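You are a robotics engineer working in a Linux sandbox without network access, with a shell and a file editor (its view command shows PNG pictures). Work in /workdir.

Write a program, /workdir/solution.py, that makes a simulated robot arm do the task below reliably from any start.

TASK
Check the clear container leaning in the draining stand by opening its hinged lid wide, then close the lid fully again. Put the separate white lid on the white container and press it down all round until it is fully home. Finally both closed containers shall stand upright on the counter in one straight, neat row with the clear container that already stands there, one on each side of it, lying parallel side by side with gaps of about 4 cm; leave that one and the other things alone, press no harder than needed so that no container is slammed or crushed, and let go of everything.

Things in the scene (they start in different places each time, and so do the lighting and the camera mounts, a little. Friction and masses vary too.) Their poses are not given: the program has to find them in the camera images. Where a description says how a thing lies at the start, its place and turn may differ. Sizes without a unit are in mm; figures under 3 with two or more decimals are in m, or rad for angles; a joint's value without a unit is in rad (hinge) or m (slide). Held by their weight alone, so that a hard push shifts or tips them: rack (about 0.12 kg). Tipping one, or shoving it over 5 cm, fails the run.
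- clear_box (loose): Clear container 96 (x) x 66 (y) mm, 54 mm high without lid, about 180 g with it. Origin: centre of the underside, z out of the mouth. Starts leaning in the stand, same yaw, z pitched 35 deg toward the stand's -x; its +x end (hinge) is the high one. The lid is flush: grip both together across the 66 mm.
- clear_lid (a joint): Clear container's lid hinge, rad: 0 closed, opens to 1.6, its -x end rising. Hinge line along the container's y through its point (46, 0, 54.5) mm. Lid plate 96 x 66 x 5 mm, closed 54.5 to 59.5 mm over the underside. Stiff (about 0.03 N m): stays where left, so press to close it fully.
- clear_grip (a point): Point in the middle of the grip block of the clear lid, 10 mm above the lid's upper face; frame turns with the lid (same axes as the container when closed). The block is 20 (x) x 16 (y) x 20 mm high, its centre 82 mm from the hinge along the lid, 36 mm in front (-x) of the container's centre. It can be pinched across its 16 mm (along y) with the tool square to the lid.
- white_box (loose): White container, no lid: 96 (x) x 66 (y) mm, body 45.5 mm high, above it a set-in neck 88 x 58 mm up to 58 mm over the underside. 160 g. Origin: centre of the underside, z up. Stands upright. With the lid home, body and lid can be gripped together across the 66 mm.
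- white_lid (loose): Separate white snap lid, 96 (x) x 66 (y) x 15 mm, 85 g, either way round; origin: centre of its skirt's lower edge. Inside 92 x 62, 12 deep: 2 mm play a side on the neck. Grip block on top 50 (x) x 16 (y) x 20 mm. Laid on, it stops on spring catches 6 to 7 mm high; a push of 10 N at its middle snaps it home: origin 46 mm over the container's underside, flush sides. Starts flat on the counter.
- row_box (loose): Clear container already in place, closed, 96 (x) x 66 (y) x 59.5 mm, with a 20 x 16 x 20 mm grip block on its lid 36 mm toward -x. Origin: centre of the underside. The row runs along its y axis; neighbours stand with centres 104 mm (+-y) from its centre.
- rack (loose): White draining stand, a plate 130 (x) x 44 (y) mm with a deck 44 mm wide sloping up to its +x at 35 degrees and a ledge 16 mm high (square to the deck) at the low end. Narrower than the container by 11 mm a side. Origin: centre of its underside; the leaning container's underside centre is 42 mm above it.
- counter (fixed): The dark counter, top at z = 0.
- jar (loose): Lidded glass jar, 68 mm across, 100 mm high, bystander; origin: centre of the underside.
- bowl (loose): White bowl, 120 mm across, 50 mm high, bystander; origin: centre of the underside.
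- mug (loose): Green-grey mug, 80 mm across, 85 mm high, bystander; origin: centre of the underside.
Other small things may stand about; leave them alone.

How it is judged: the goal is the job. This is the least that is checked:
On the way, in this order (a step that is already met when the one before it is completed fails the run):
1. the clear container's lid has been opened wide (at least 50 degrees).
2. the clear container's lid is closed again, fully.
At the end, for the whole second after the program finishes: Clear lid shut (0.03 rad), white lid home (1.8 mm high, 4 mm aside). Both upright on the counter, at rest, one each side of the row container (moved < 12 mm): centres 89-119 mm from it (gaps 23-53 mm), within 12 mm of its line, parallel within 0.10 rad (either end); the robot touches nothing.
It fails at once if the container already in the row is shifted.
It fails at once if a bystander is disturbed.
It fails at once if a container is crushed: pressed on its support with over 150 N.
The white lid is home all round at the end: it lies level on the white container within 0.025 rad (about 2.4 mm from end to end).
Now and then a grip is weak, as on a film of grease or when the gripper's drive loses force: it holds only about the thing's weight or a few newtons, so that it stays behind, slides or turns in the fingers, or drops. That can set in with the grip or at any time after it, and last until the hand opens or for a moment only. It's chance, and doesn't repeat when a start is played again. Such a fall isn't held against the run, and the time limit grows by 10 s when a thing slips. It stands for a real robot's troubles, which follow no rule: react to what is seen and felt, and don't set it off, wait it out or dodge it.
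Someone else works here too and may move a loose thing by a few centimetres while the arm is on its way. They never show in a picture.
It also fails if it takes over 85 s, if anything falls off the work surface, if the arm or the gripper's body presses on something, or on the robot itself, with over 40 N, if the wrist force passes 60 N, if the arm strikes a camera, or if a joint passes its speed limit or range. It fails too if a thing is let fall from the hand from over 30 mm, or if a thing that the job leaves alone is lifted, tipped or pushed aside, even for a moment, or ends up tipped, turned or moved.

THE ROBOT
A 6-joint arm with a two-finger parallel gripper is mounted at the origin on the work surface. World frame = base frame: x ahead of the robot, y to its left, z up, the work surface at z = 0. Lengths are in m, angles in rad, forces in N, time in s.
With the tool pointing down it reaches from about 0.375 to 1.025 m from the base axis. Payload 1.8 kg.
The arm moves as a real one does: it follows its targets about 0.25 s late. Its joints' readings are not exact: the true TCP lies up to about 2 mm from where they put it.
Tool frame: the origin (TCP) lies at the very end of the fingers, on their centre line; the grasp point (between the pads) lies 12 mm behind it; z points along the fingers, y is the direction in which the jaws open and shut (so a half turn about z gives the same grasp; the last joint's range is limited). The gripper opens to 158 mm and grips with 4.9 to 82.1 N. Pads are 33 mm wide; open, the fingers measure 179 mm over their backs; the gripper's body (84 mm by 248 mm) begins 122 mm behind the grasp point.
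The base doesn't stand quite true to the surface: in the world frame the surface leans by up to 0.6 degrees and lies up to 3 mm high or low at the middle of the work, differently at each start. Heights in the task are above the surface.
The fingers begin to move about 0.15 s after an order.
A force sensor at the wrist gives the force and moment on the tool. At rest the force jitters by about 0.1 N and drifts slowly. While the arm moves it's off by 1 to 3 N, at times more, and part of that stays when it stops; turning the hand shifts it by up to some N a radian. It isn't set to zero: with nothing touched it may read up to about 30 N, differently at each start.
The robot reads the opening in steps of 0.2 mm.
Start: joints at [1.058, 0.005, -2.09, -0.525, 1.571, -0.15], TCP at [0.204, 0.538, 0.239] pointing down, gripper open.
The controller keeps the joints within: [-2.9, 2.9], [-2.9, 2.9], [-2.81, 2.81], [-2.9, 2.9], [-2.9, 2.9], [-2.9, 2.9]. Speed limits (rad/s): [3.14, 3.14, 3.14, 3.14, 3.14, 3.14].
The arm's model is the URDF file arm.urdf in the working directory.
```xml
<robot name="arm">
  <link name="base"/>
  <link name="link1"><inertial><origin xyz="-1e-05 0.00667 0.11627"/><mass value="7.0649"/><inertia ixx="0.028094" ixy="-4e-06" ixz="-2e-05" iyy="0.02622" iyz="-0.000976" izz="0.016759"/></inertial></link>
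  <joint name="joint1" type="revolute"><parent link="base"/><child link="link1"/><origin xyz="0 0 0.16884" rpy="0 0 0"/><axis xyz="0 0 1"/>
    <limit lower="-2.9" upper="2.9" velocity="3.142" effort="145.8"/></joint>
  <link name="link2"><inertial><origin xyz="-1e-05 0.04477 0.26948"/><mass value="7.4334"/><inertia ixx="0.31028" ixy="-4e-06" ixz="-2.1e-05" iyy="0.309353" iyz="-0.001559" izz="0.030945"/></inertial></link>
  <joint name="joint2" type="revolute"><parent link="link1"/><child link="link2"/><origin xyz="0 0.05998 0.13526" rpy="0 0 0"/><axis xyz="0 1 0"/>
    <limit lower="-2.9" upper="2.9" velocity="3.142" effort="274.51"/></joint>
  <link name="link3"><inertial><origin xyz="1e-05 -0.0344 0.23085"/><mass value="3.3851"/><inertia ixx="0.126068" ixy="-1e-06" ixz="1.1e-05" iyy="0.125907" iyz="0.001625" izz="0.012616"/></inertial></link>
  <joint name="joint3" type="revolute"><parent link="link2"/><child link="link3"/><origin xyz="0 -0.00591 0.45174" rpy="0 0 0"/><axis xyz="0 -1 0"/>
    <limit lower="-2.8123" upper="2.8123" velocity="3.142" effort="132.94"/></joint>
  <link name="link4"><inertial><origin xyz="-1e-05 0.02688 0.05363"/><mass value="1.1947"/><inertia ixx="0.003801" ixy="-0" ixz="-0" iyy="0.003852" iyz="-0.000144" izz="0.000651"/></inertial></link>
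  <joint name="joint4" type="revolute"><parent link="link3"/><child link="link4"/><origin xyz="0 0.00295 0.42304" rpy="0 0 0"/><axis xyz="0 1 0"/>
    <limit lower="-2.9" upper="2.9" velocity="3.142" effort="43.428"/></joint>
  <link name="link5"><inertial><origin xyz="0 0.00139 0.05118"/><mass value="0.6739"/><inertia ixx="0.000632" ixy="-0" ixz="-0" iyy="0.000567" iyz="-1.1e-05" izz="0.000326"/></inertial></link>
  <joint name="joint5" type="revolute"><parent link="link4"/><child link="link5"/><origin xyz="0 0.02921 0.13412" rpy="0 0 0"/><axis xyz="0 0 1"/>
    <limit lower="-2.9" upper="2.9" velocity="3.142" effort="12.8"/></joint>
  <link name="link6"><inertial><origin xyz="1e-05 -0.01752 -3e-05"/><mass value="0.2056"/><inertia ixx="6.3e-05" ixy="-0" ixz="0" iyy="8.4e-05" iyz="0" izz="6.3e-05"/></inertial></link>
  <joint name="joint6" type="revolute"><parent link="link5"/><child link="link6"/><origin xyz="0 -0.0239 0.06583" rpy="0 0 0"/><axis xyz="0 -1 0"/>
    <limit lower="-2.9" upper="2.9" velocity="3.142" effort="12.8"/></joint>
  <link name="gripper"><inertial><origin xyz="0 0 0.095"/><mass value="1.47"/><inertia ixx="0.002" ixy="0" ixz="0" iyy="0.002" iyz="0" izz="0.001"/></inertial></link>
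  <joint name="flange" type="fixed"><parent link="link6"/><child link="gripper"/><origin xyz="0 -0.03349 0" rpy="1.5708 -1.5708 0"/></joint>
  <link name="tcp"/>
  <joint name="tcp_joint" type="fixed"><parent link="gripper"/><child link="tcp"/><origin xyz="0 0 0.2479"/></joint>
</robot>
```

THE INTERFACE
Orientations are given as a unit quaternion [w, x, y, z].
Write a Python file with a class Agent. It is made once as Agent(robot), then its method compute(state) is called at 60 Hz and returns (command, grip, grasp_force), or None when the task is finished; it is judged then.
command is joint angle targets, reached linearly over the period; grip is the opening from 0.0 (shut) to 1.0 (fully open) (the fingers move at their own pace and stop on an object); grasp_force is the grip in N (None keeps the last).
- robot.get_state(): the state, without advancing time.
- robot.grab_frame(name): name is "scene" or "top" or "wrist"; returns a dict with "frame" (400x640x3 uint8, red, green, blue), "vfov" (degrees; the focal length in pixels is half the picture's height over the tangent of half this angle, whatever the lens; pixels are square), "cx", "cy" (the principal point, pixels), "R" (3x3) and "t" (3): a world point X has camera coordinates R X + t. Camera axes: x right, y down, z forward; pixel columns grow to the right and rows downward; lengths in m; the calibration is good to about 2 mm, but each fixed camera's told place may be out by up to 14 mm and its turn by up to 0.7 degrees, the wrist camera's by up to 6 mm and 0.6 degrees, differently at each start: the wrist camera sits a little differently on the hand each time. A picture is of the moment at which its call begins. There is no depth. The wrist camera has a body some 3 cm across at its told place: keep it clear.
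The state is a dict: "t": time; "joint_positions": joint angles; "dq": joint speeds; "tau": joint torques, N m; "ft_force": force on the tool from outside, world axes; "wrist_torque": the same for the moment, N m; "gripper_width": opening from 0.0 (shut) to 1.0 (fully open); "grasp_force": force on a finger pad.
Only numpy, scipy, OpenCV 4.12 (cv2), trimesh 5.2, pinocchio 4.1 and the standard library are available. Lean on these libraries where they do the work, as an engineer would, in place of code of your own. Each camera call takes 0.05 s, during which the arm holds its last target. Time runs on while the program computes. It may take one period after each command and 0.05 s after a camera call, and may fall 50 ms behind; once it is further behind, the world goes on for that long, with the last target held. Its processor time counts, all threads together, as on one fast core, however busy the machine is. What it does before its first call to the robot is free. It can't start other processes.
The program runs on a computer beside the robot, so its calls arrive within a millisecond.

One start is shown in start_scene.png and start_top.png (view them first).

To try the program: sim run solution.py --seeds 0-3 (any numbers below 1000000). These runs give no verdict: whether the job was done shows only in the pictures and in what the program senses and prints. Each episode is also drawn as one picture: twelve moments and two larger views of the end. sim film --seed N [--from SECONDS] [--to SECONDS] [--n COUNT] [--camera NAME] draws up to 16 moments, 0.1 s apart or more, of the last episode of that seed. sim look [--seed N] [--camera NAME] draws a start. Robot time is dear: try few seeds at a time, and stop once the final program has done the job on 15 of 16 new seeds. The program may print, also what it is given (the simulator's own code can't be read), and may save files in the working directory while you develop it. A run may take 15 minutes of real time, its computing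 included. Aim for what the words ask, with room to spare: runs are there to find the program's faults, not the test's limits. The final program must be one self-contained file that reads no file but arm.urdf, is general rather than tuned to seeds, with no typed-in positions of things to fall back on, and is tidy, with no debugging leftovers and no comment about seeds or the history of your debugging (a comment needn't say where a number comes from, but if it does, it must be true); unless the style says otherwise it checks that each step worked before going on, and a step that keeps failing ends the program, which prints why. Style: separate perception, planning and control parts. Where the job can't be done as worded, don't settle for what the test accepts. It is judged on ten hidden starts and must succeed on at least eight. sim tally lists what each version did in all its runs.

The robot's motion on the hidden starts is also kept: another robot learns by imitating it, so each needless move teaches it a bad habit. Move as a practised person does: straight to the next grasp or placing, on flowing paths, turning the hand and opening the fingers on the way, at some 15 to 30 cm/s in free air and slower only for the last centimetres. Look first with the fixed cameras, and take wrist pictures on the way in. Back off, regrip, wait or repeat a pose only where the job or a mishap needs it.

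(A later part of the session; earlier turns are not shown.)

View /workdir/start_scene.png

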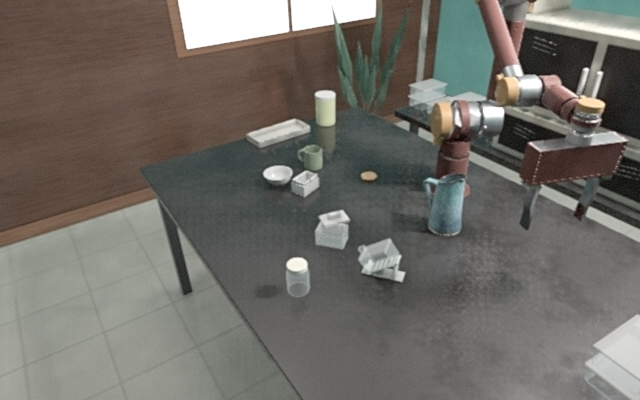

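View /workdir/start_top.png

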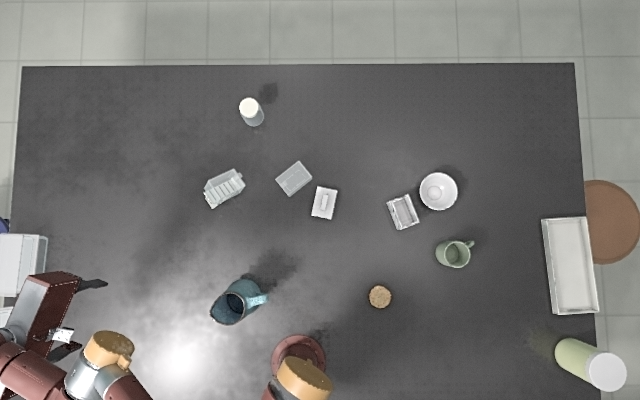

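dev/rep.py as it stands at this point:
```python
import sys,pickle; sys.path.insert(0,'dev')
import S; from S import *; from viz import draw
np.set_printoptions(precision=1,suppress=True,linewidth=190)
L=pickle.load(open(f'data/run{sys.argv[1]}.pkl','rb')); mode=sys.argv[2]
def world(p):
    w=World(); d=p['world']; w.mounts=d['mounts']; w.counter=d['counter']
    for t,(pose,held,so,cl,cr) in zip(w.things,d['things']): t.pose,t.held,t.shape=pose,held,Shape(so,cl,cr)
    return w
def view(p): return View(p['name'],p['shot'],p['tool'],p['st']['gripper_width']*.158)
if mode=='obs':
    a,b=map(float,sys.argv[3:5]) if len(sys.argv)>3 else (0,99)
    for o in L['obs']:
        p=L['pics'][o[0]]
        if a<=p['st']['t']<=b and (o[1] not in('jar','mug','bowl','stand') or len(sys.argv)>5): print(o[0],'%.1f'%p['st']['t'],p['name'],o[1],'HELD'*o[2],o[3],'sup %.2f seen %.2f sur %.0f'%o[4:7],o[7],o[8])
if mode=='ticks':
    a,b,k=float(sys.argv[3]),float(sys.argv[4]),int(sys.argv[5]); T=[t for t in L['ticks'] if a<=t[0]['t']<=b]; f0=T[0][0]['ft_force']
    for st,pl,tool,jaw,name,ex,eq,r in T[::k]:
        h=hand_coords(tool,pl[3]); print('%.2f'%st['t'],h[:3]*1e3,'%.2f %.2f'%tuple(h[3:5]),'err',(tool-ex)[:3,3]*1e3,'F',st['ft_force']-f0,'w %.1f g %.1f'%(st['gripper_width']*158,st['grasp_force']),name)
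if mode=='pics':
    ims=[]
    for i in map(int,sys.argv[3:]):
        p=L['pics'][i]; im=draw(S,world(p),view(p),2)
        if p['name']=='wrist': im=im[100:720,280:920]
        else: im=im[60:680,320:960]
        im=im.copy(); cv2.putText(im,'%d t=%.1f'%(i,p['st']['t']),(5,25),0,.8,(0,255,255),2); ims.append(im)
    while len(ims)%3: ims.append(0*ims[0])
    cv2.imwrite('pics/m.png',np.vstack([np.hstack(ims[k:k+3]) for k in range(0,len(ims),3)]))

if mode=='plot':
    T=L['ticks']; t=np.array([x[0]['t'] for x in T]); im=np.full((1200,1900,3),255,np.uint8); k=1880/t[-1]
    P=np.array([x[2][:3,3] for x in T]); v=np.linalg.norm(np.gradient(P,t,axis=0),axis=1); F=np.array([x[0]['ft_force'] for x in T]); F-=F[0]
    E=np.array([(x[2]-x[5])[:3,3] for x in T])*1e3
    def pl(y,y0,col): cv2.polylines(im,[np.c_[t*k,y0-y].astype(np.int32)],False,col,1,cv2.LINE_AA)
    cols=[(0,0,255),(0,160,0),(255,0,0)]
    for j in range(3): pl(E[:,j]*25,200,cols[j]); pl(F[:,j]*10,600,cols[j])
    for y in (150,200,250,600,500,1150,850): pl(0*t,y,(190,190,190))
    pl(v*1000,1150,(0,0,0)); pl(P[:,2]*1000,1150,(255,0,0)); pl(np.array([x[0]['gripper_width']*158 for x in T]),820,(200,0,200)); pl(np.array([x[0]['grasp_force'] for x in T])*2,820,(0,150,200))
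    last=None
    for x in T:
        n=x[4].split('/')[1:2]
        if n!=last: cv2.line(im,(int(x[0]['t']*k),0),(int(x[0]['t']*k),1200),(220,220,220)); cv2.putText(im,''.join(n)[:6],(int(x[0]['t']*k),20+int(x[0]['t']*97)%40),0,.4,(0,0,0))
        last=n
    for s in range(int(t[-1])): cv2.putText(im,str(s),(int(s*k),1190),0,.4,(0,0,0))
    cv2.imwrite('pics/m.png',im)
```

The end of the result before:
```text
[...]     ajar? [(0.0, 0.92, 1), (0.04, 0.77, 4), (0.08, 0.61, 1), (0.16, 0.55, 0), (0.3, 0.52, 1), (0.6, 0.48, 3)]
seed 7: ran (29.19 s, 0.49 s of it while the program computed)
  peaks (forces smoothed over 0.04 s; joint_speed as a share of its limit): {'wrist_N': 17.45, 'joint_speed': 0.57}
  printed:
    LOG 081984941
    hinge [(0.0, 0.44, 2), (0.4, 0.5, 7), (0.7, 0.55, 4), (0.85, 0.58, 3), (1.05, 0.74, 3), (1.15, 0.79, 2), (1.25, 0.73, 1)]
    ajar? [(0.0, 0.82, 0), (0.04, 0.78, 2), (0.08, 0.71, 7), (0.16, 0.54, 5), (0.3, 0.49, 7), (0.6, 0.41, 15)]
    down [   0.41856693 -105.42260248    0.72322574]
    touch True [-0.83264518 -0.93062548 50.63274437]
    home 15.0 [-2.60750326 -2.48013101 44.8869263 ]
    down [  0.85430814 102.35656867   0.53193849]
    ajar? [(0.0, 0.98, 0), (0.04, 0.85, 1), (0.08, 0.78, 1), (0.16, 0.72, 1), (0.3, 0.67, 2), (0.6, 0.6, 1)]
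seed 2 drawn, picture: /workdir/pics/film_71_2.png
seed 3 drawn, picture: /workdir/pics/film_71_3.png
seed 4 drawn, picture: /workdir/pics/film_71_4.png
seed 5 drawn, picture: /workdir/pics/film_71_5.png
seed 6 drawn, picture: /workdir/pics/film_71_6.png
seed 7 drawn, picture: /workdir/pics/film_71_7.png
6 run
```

```bash
cd /workdir; python3 dev/rep.py 2 obs 22 33; echo; python3 dev/rep.py 3 obs 8 34;  python3 dev/rep.py 3 plot
```

View /workdir/pics/m.png

```text
29 23.2 wrist white container HELD None sup 1.00 seen 0.70 sur 1 [-0.  -0.   0.5] [-0.3  1.7  1.3]
29 23.2 wrist row container  True sup 0.83 seen 0.16 sur 10 [0.  0.1 0.1] [-0.2 -0.   0.4]
30 23.5 wrist white container HELD None sup 1.00 seen 0.70 sur 1 [-0.  -0.   0.2] [ 0.  -0.1  0.7]
30 23.5 wrist row container  True sup 0.68 seen 0.40 sur 8 [-0.   0.1 -0. ] [-0.1  0.   0.3]
31 23.8 wrist white container HELD None sup 1.00 seen 0.70 sur 0 [-0.  -0.   0.1] [ 0.1 -0.2  0.3]
31 23.8 wrist row container  True sup 0.79 seen 0.94 sur 13 [-0.1  0.3 -0.4] [ 0.5 -0.5  0.4]
32 24.1 wrist white container HELD None sup 1.00 seen 0.70 sur 0 [-0. -0.  0.] [ 0.2 -0.3  0.2]
32 24.1 wrist row container  True sup 0.85 seen 0.94 sur 2 [-0.   0.1 -0.1] [ 0.5 -0.4  0.1]
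33 25.9 wrist clear container  True sup 0.66 seen 0.61 sur 0 [-17.4  -5.3   0.2] [-0.3 -0.3 -4.8]
33 25.9 wrist white container  True sup 1.00 seen 1.00 sur 1 [-0.2  0.1  0.2] [0.5 0.1 0.6]
33 25.9 wrist row container  True sup 0.92 seen 0.68 sur 1 [-0.  0. -0.] [ 0.3 -0.   0.1]
34 26.5 wrist clear container  True sup 0.76 seen 1.02 sur 0 [  9.4 -40.4  -0.2] [0.1 0.7 3. ]
34 26.5 wrist white container  True sup 1.00 seen 0.87 sur 4 [0.  0.7 0.2] [ 0.7  0.7 -0.2]
34 26.5 wrist row container  True sup 0.96 seen 0.84 sur 0 [-0.  0. -0.] [-0.2 -0.1  0.1]
35 26.8 wrist clear container  True sup 0.92 seen 0.83 sur 1 [ 0.1 -0.1 -0.1] [ 0.1 -0.4 -0.8]
35 26.8 wrist white container  True sup 1.00 seen 1.01 sur 1 [0.1 0.2 0. ] [ 0.7 -0.4  0.2]
35 26.8 wrist row container  True sup 0.95 seen 0.86 sur 1 [ 0.   0.  -0.1] [-0.2  0.2 -0.1]
36 27.1 wrist clear container  True sup 0.92 seen 0.86 sur 3 [ 0.1  0.  -0. ] [ 2.1 -1.  -2. ]
36 27.1 wrist white container  True sup 1.00 seen 0.99 sur 2 [ 0.1  0.1 -0. ] [ 0.3 -1.5 -0.1]
36 27.1 wrist row container  True sup 0.97 seen 0.85 sur 1 [-0.  0. -0.] [0.3 0.1 0.1]
37 27.5 wrist clear container  True sup 0.98 seen 1.03 sur 4 [ 0.1 -0.3  0. ] [ 0.8 -0.   0.4]
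37 27.5 wrist white container  True sup 1.00 seen 1.00 sur 2 [ 0.1 -0.1 -0.1] [ 0.2 -1.  -0.3]
37 27.5 wrist row container  True sup 0.97 seen 0.73 sur 0 [ 0. -0. -0.] [ 0.  -0.1 -0.1]
38 27.8 wrist clear container  True sup 0.97 seen 1.03 sur 2 [ 0.  -0.2  0. ] [ 0.2 -0.3  0.2]
38 27.8 wrist white container  True sup 1.00 seen 1.00 sur 1 [ 0.1 -0.1 -0. ] [-0.3 -0.3 -0.1]
38 27.8 wrist row container  True sup 0.97 seen 0.74 sur 1 [ 0. -0. -0.] [ 0.  -0.2 -0.1]
39 28.8 wrist clear container HELD None sup 0.94 seen 0.75 sur 0 [ 0.1  0.  -0.1] [ 0.   4.1 -0.4]
39 28.8 wrist white container  True sup 1.00 seen 0.52 sur 2 [ 0.  -0.2 -0. ] [-0.2  0.2  0.1]
39 28.8 wrist row container  True sup 0.95 seen 0.66 sur 1 [ 0. -0.  0.] [-0.1 -0.   0. ]
40 31.0 wrist row container  True sup 0.94 seen 0.85 sur 0 [ 0. -0. -0.] [ 0.2 -0.  -0.1]
40 31.0 wrist white container  True sup 1.00 seen 0.99 sur 1 [ 0. -0.  0.] [ 0.2 -0.6  0.2]
40 31.0 wrist clear container  True sup 0.98 seen 1.04 sur 0 [0.1 0.1 0. ] [0.1 0.  1.3]

11 9.4 wrist clear container  True sup 0.92 seen 1.84 sur 6 [-2.4  2.1 -0.3] [-12.5  -1.9   8. ]
12 11.1 wrist clear container HELD None sup 0.91 seen 0.77 sur 1 [0.1 0.  0.6] [-1.2  2.3  0.5]
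12 11.1 wrist white container  True sup 1.00 seen 0.88 sur 1 [-0.1 -0.1 -0. ] [-0.5 -0.4 -0.5]
13 11.6 wrist clear container HELD None sup 0.91 seen 0.66 sur 1 [-0.1  0.   0.2] [-0.9  0.3  0.2]
13 11.6 wrist white container  True sup 1.00 seen 1.01 sur 1 [-0.   0.1  0.1] [-1.1  0.2  0. ]
14 11.9 wrist clear container HELD None sup 0.91 seen 0.66 sur 6 [-4.2  0.   5.2] [  0.2 -29.1  -0.1]
14 11.9 wrist white container  True sup 1.00 seen 1.01 sur 3 [-0.  -0.   0.4] [-2.1  0.3 -0.6]
14 11.9 wrist white lid  True sup 1.00 seen 0.55 sur 2 [ 0.1 -0.4 -0.6] [ 0.5 -0.9  0.3]
14 11.9 wrist row container  True sup 0.95 seen 0.55 sur 1 [-0.4 -0.2 -0.2] [-0.3  0.1 -4.7]
15 12.2 wrist clear container HELD None sup 0.92 seen 0.75 sur 0 [ 0.  -0.   0.1] [ 0.3  0.3 -0.1]
15 12.2 wrist white container  True sup 1.00 seen 0.56 sur 3 [-0.2 -0.1  0.3] [-1.5  0.4 -0.3]
15 12.2 wrist white lid  True sup 1.00 seen 0.62 sur 2 [-0.2 -0.4 -0.6] [0.4 0.5 2.4]
15 12.2 wrist row container  True sup 0.98 seen 0.73 sur 2 [-0.3 -0.4 -0.4] [ 0.4 -0.5 -1.2]
16 14.2 wrist clear container  True sup 0.94 seen 1.04 sur 1 [ 0.1 -0.2 -0.1] [-0.1 -1.  -1. ]
16 14.2 wrist white container  True sup 1.00 seen 0.52 sur 3 [-0.1 -0.1  0.2] [-1.   0.1 -0.1]
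16 14.2 wrist white lid  True sup 1.00 seen 0.63 sur 1 [-0.  -0.2 -0.2] [-0.3 -0.   0.8]
16 14.2 wrist row container  True sup 0.99 seen 0.68 sur 1 [-0.1 -0.  -0.1] [ 0.2 -0.4 -0. ]
17 14.8 wrist clear container  True sup 0.95 seen 0.82 sur 2 [ 0.2  0.1 -0.2] [ 0.6 -1.   0.7]
17 14.8 wrist white container  True sup 1.00 seen 0.57 sur 9 [-0.4  0.  -0. ] [ 1.3 -0.1 -0.9]
17 14.8 wrist white lid  True sup 1.00 seen 1.01 sur 0 [ 0.1 -0.1 -0.1] [-0.2 -0.4  0.3]
17 14.8 wrist row container  True sup 0.98 seen 0.83 sur 1 [ 0.   0.1 -0.1] [ 0.6 -1.2  1.1]
18 15.1 wrist clear container  True sup 0.95 seen 1.02 sur 3 [ 0.2 -0.  -0.1] [-1.9 -1.4 -0.7]
18 15.1 wrist white container  True sup 1.00 seen 0.45 sur 11 [-0.4  0.   0.2] [ 0.7 -0.1 -0.8]
18 15.1 wrist white lid  True sup 1.00 seen 0.78 sur 0 [ 0. -0. -0.] [ 0.  -0.2  0.3]
18 15.1 wrist row container  True sup 0.97 seen 0.92 sur 1 [ 0. -0. -0.] [-0.6 -0.9  0.8]
19 15.4 wrist clear container  True sup 0.96 seen 0.98 sur 0 [-0.  0. -0.] [-0.5 -0.4  0. ]
19 15.4 wrist white lid  True sup 1.00 seen 0.78 sur 1 [ 0.1 -0.   0.1] [-0.3  0.5  0.2]
19 15.4 wrist row container  True sup 0.99 seen 1.00 sur 1 [ 0.   0.  -0.1] [ 0.8 -0.9  0.3]
20 15.8 wrist white lid  True sup 0.97 seen 0.63 sur 0 [ 0.  -0.   0.1] [-0.3 -0.1 -0.2]
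20 15.8 wrist row container  True sup 0.98 seen 0.88 sur 2 [ 0.2  0.  -0.1] [ 1.1 -1.3 -0.1]
21 17.2 wrist white lid HELD None sup 0.97 seen 0.65 sur 1 [0.1 0.  0.2] [ 0.1 -7.6  0.5]
21 17.2 wrist row container  True sup 0.98 seen 0.62 sur 2 [ 0.1  0.  -0.1] [ 0.6 -0.5 -0.3]
22 17.8 wrist white lid HELD None sup 0.97 seen 0.65 sur 1 [-0.  -0.   0.1] [-0.  -5.5  0.1]
22 17.8 wrist white container  True sup 1.00 seen 0.54 sur 7 [-0.3  0.1  0.1] [ 1.3 -0.9 -0.6]
22 17.8 wrist row container  True sup 0.99 seen 1.00 sur 1 [ 0.1  0.  -0.1] [ 0.4 -0.6  0. ]
23 18.2 wrist white lid HELD None sup 0.91 seen 0.62 sur 3 [ 0.1 -0.  -0.1] [ 0.  -7.  -0.2]
23 18.2 wrist clear container  True sup 0.99 seen 0.43 sur 1 [ 0.2  0.  -0.1] [0.  0.4 0.2]
23 18.2 wrist white container  True sup 1.00 seen 1.15 sur 5 [-0.  -0.1  0.2] [ 1.1 -0.1 -0.2]
23 18.2 wrist row container  True sup 0.99 seen 0.96 sur 1 [0.1 0.  0. ] [-0.   0.3 -0.1]
24 18.6 wrist white lid HELD None sup 0.87 seen 0.41 sur 1 [-0. -0.  0.] [-0.  -3.1 -0.1]
24 18.6 wrist clear container  True sup 0.97 seen 0.49 sur 1 [ 0.2 -0.1 -0.1] [-0.2 -0.9 -0.1]
24 18.6 wrist white container  True sup 1.00 seen 0.59 sur 1 [-0.1 -0.   0. ] [-0.2  0.5  0.1]
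24 18.6 wrist row container  True sup 0.99 seen 1.00 sur 1 [ 0.1  0.  -0. ] [-0.6 -0.5 -0. ]
25 18.9 wrist white lid HELD None sup 0.89 seen 0.30 sur 1 [-0.1 -0.   0. ] [-0.1  1.2  0.3]
25 18.9 wrist clear container  True sup 0.98 seen 0.50 sur 0 [ 0.  0. -0.] [ 0.5  0.1 -0. ]
25 18.9 wrist white container  True sup 0.85 seen 0.25 sur 1 [-0. -0. -0.] [-0.1  0.1  0. ]
25 18.9 wrist row container  True sup 0.99 seen 0.78 sur 0 [ 0.  0. -0.] [-0.  0.  0.]
26 19.4 wrist white lid HELD None sup 0.96 seen 0.40 sur 0 [ 0. -0. -0.] [0.  0.4 0. ]
26 19.4 wrist clear container  True sup 0.98 seen 0.42 sur 0 [ 0. -0. -0.] [ 0.4  0.3 -0.2]
26 19.4 wrist white container  True sup 0.95 seen 0.21 sur 0 [-0. -0. -0.] [-0.  0.  0.]
26 19.4 wrist row container  True sup 0.99 seen 0.56 sur 0 [ 0. -0. -0.] [0.2 0.1 0. ]
27 22.6 wrist white container  True sup 1.00 seen 1.00 sur 4 [-1.7  3.  -0.1] [-0.3 -1.   1.2]
28 24.2 wrist white container HELD None sup 1.00 seen 0.72 sur 4 [ 0.1 -0.   0.6] [0.3 9.2 0.9]
28 24.2 wrist clear container  True sup 0.97 seen 0.46 sur 0 [ 0. -0. -0.] [ 0.3  0.3 -0.3]
28 24.2 wrist row container  True sup 0.99 seen 0.58 sur 0 [ 0. -0. -0.] [0.2 0.2 0. ]
29 24.6 wrist white container HELD None sup 1.00 seen 0.60 sur 1 [-0.1 -0.   0.3] [-0.2  1.3  0.2]
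29 24.6 wrist clear container  True sup 0.96 seen 1.02 sur 1 [ 0.1  0.  -0.1] [-0.5  0.1 -0.1]
29 24.6 wrist row container  True sup 0.96 seen 0.82 sur 3 [ 0.1  0.1 -0. ] [ 1.6 -0.8  0.3]
30 25.0 wrist white container HELD None sup 1.00 seen 0.59 sur 1 [-0.  -0.   0.1] [-0.3  0.2 -0.6]
30 25.0 wrist clear container  True sup 0.82 seen 1.00 sur 3 [ 0.   0.  -0.1] [0.1 1.4 1. ]
30 25.0 wrist row container  True sup 0.98 seen 0.75 sur 1 [ 0.  -0.  -0.1] [0.2 0.4 0.1]
31 25.3 wrist white container HELD None sup 1.00 seen 0.71 sur 1 [-0.  -0.   0.1] [0.2 0.4 0.3]
31 25.3 wrist clear container  False sup 0.41 seen 0.81 sur 1 [0. 0. 0.] [ 0.  0. -0.]
31 25.3 wrist clear container  True sup 0.72 seen 0.50 sur 0 [14.6 37.8  0.6] [2.5 1.3 2.4]
31 25.3 wrist row container  True sup 0.94 seen 0.73 sur 1 [ 0.  -0.  -0.1] [-0.1 -0.3  0.1]
32 27.1 wrist clear container  True sup 0.77 seen 0.46 sur 2 [0.1 0.9 0. ] [-0.1 -0.3 -0.5]
32 27.1 wrist white container  True sup 1.00 seen 1.00 sur 1 [0.3 0.4 0. ] [-0.6 -1.5  1.4]
32 27.1 wrist row container  True sup 0.96 seen 0.68 sur 0 [ 0.  0. -0.] [ 0.1 -0.4  0.1]
33 27.7 wrist clear container  True sup 0.65 seen 0.87 sur 0 [-14.3 -39.2  -0.2] [-0.4  0.5  5.9]
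33 27.7 wrist white container  True sup 1.00 seen 0.83 sur 0 [0.1 0.1 0. ] [-0.6 -0.6  0.7]
33 27.7 wrist row container  True sup 0.94 seen 0.84 sur 1 [-0.  -0.  -0.1] [-0.3  0.1 -0. ]
34 28.0 wrist clear container  True sup 0.92 seen 0.82 sur 1 [-0.1  0.1 -0.1] [-0.8 -0.1 -4.2]
34 28.0 wrist white container  True sup 1.00 seen 0.89 sur 2 [0.1 0.1 0. ] [-1.6  0.7  0.2]
34 28.0 wrist row container  True sup 0.97 seen 0.85 sur 1 [-0. -0. -0.] [ 0.1  0.1 -0.1]
35 28.3 wrist clear container  True sup 0.91 seen 0.86 sur 5 [ 0.   0.2 -0.2] [ 1.9 -1.8 -1.9]
35 28.3 wrist white container  True sup 1.00 seen 1.00 sur 1 [-0.1  0.  -0.1] [-0.7  0.3  0.2]
35 28.3 wrist row container  True sup 0.98 seen 0.84 sur 0 [-0. -0. -0.] [0.2 0.1 0.1]
36 28.6 wrist clear container  True sup 0.97 seen 1.01 sur 1 [-0.1 -0.1  0. ] [ 0.2 -0.6 -0.1]
36 28.6 wrist white container  True sup 1.00 seen 1.00 sur 1 [-0.1 -0.  -0.1] [-0.4  0.4  0.1]
36 28.6 wrist row container  True sup 0.98 seen 0.72 sur 1 [-0. -0. -0.] [ 0.   0.1 -0. ]
37 29.0 wrist clear container  True sup 0.98 seen 1.00 sur 1 [-0.  -0.1  0. ] [-0.  -0.7 -0.1]
37 29.0 wrist white container  True sup 1.00 seen 1.00 sur 1 [-0.  -0.  -0.1] [-0.1  0.1  0.3]
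37 29.0 wrist row container  True sup 0.98 seen 0.73 sur 1 [-0. -0. -0.] [ 0.   0.1 -0.1]
38 29.9 wrist clear container HELD None sup 0.98 seen 0.72 sur 0 [ 0.1  0.  -0.1] [ 0.2  4.2 -0.1]
38 29.9 wrist white container  True sup 1.00 seen 0.53 sur 1 [-0.  -0.  -0.1] [-0.2  0.1  0.1]
38 29.9 wrist row container  True sup 0.88 seen 0.64 sur 1 [ 0. -0.  0.] [-0.3 -0.  -0.1]
39 32.1 wrist row container  True sup 0.95 seen 0.82 sur 0 [-0. -0. -0.] [0.1 0.  0. ]
39 32.1 wrist white container  True sup 1.00 seen 1.00 sur 1 [-0.  0. -0.] [-0.3  0.3  0. ]
39 32.1 wrist clear container  True sup 0.96 seen 1.00 sur 0 [ 0.2  0.1 -0.1] [0.6 0.5 1.9]
```

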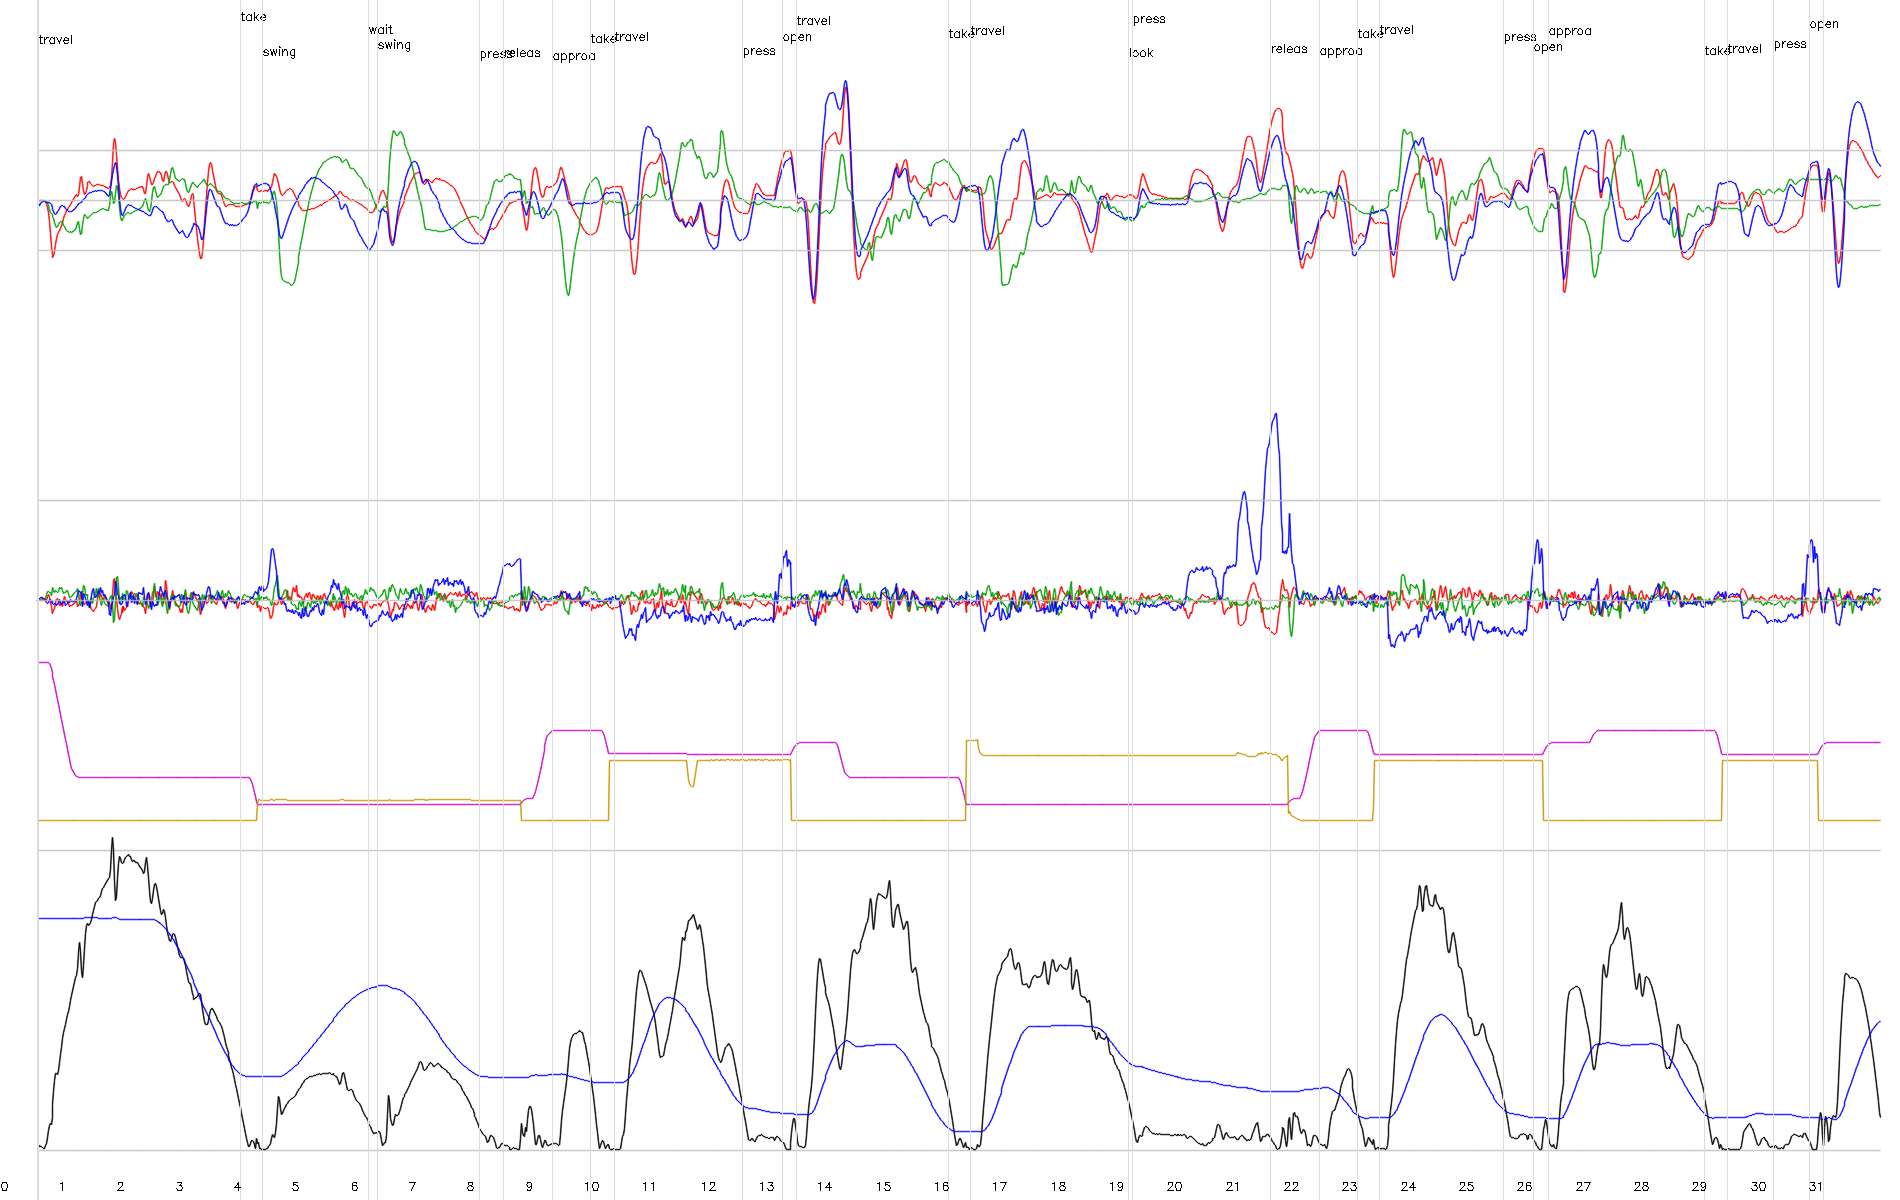

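```bash
cd /workdir; sed -i 's/if p\[.name.\]==.wrist.: im=im\[100:720,280:920\]/if p["name"]=="wrist": im=cv2.resize(im,None,fx=.75,fy=.75,interpolation=cv2.INTER_AREA) if os.environ.get("FULL") else im[100:720,280:920]/; s/^import sys,pickle;/import sys,pickle,os;/; s/else: im=im\[60:680,320:960\]/else: im=im[100:700,160:1120] if os.environ.get("FULL") else im[60:680,320:960]/; s/while len(ims)%3/C=2 if os.environ.get("FULL") else 3\n    while len(ims)%C/; s/k:k+3\]) for k in range(0,len(ims),3)/k:k+C]) for k in range(0,len(ims),C)/' dev/rep.py; FULL=1 python3 dev/rep.py 2 pics 32 33; cp pics/m.png pics/m2.png; FULL=1 python3 dev/rep.py 3 pics 30 31 32 33; python3 -c "
import cv2,numpy as np; cv2.imwrite('pics/m.png',np.vstack([cv2.imread('pics/m2.png'),cv2.imread('pics/m.png')]))"
```

View /workdir/pics/m.png

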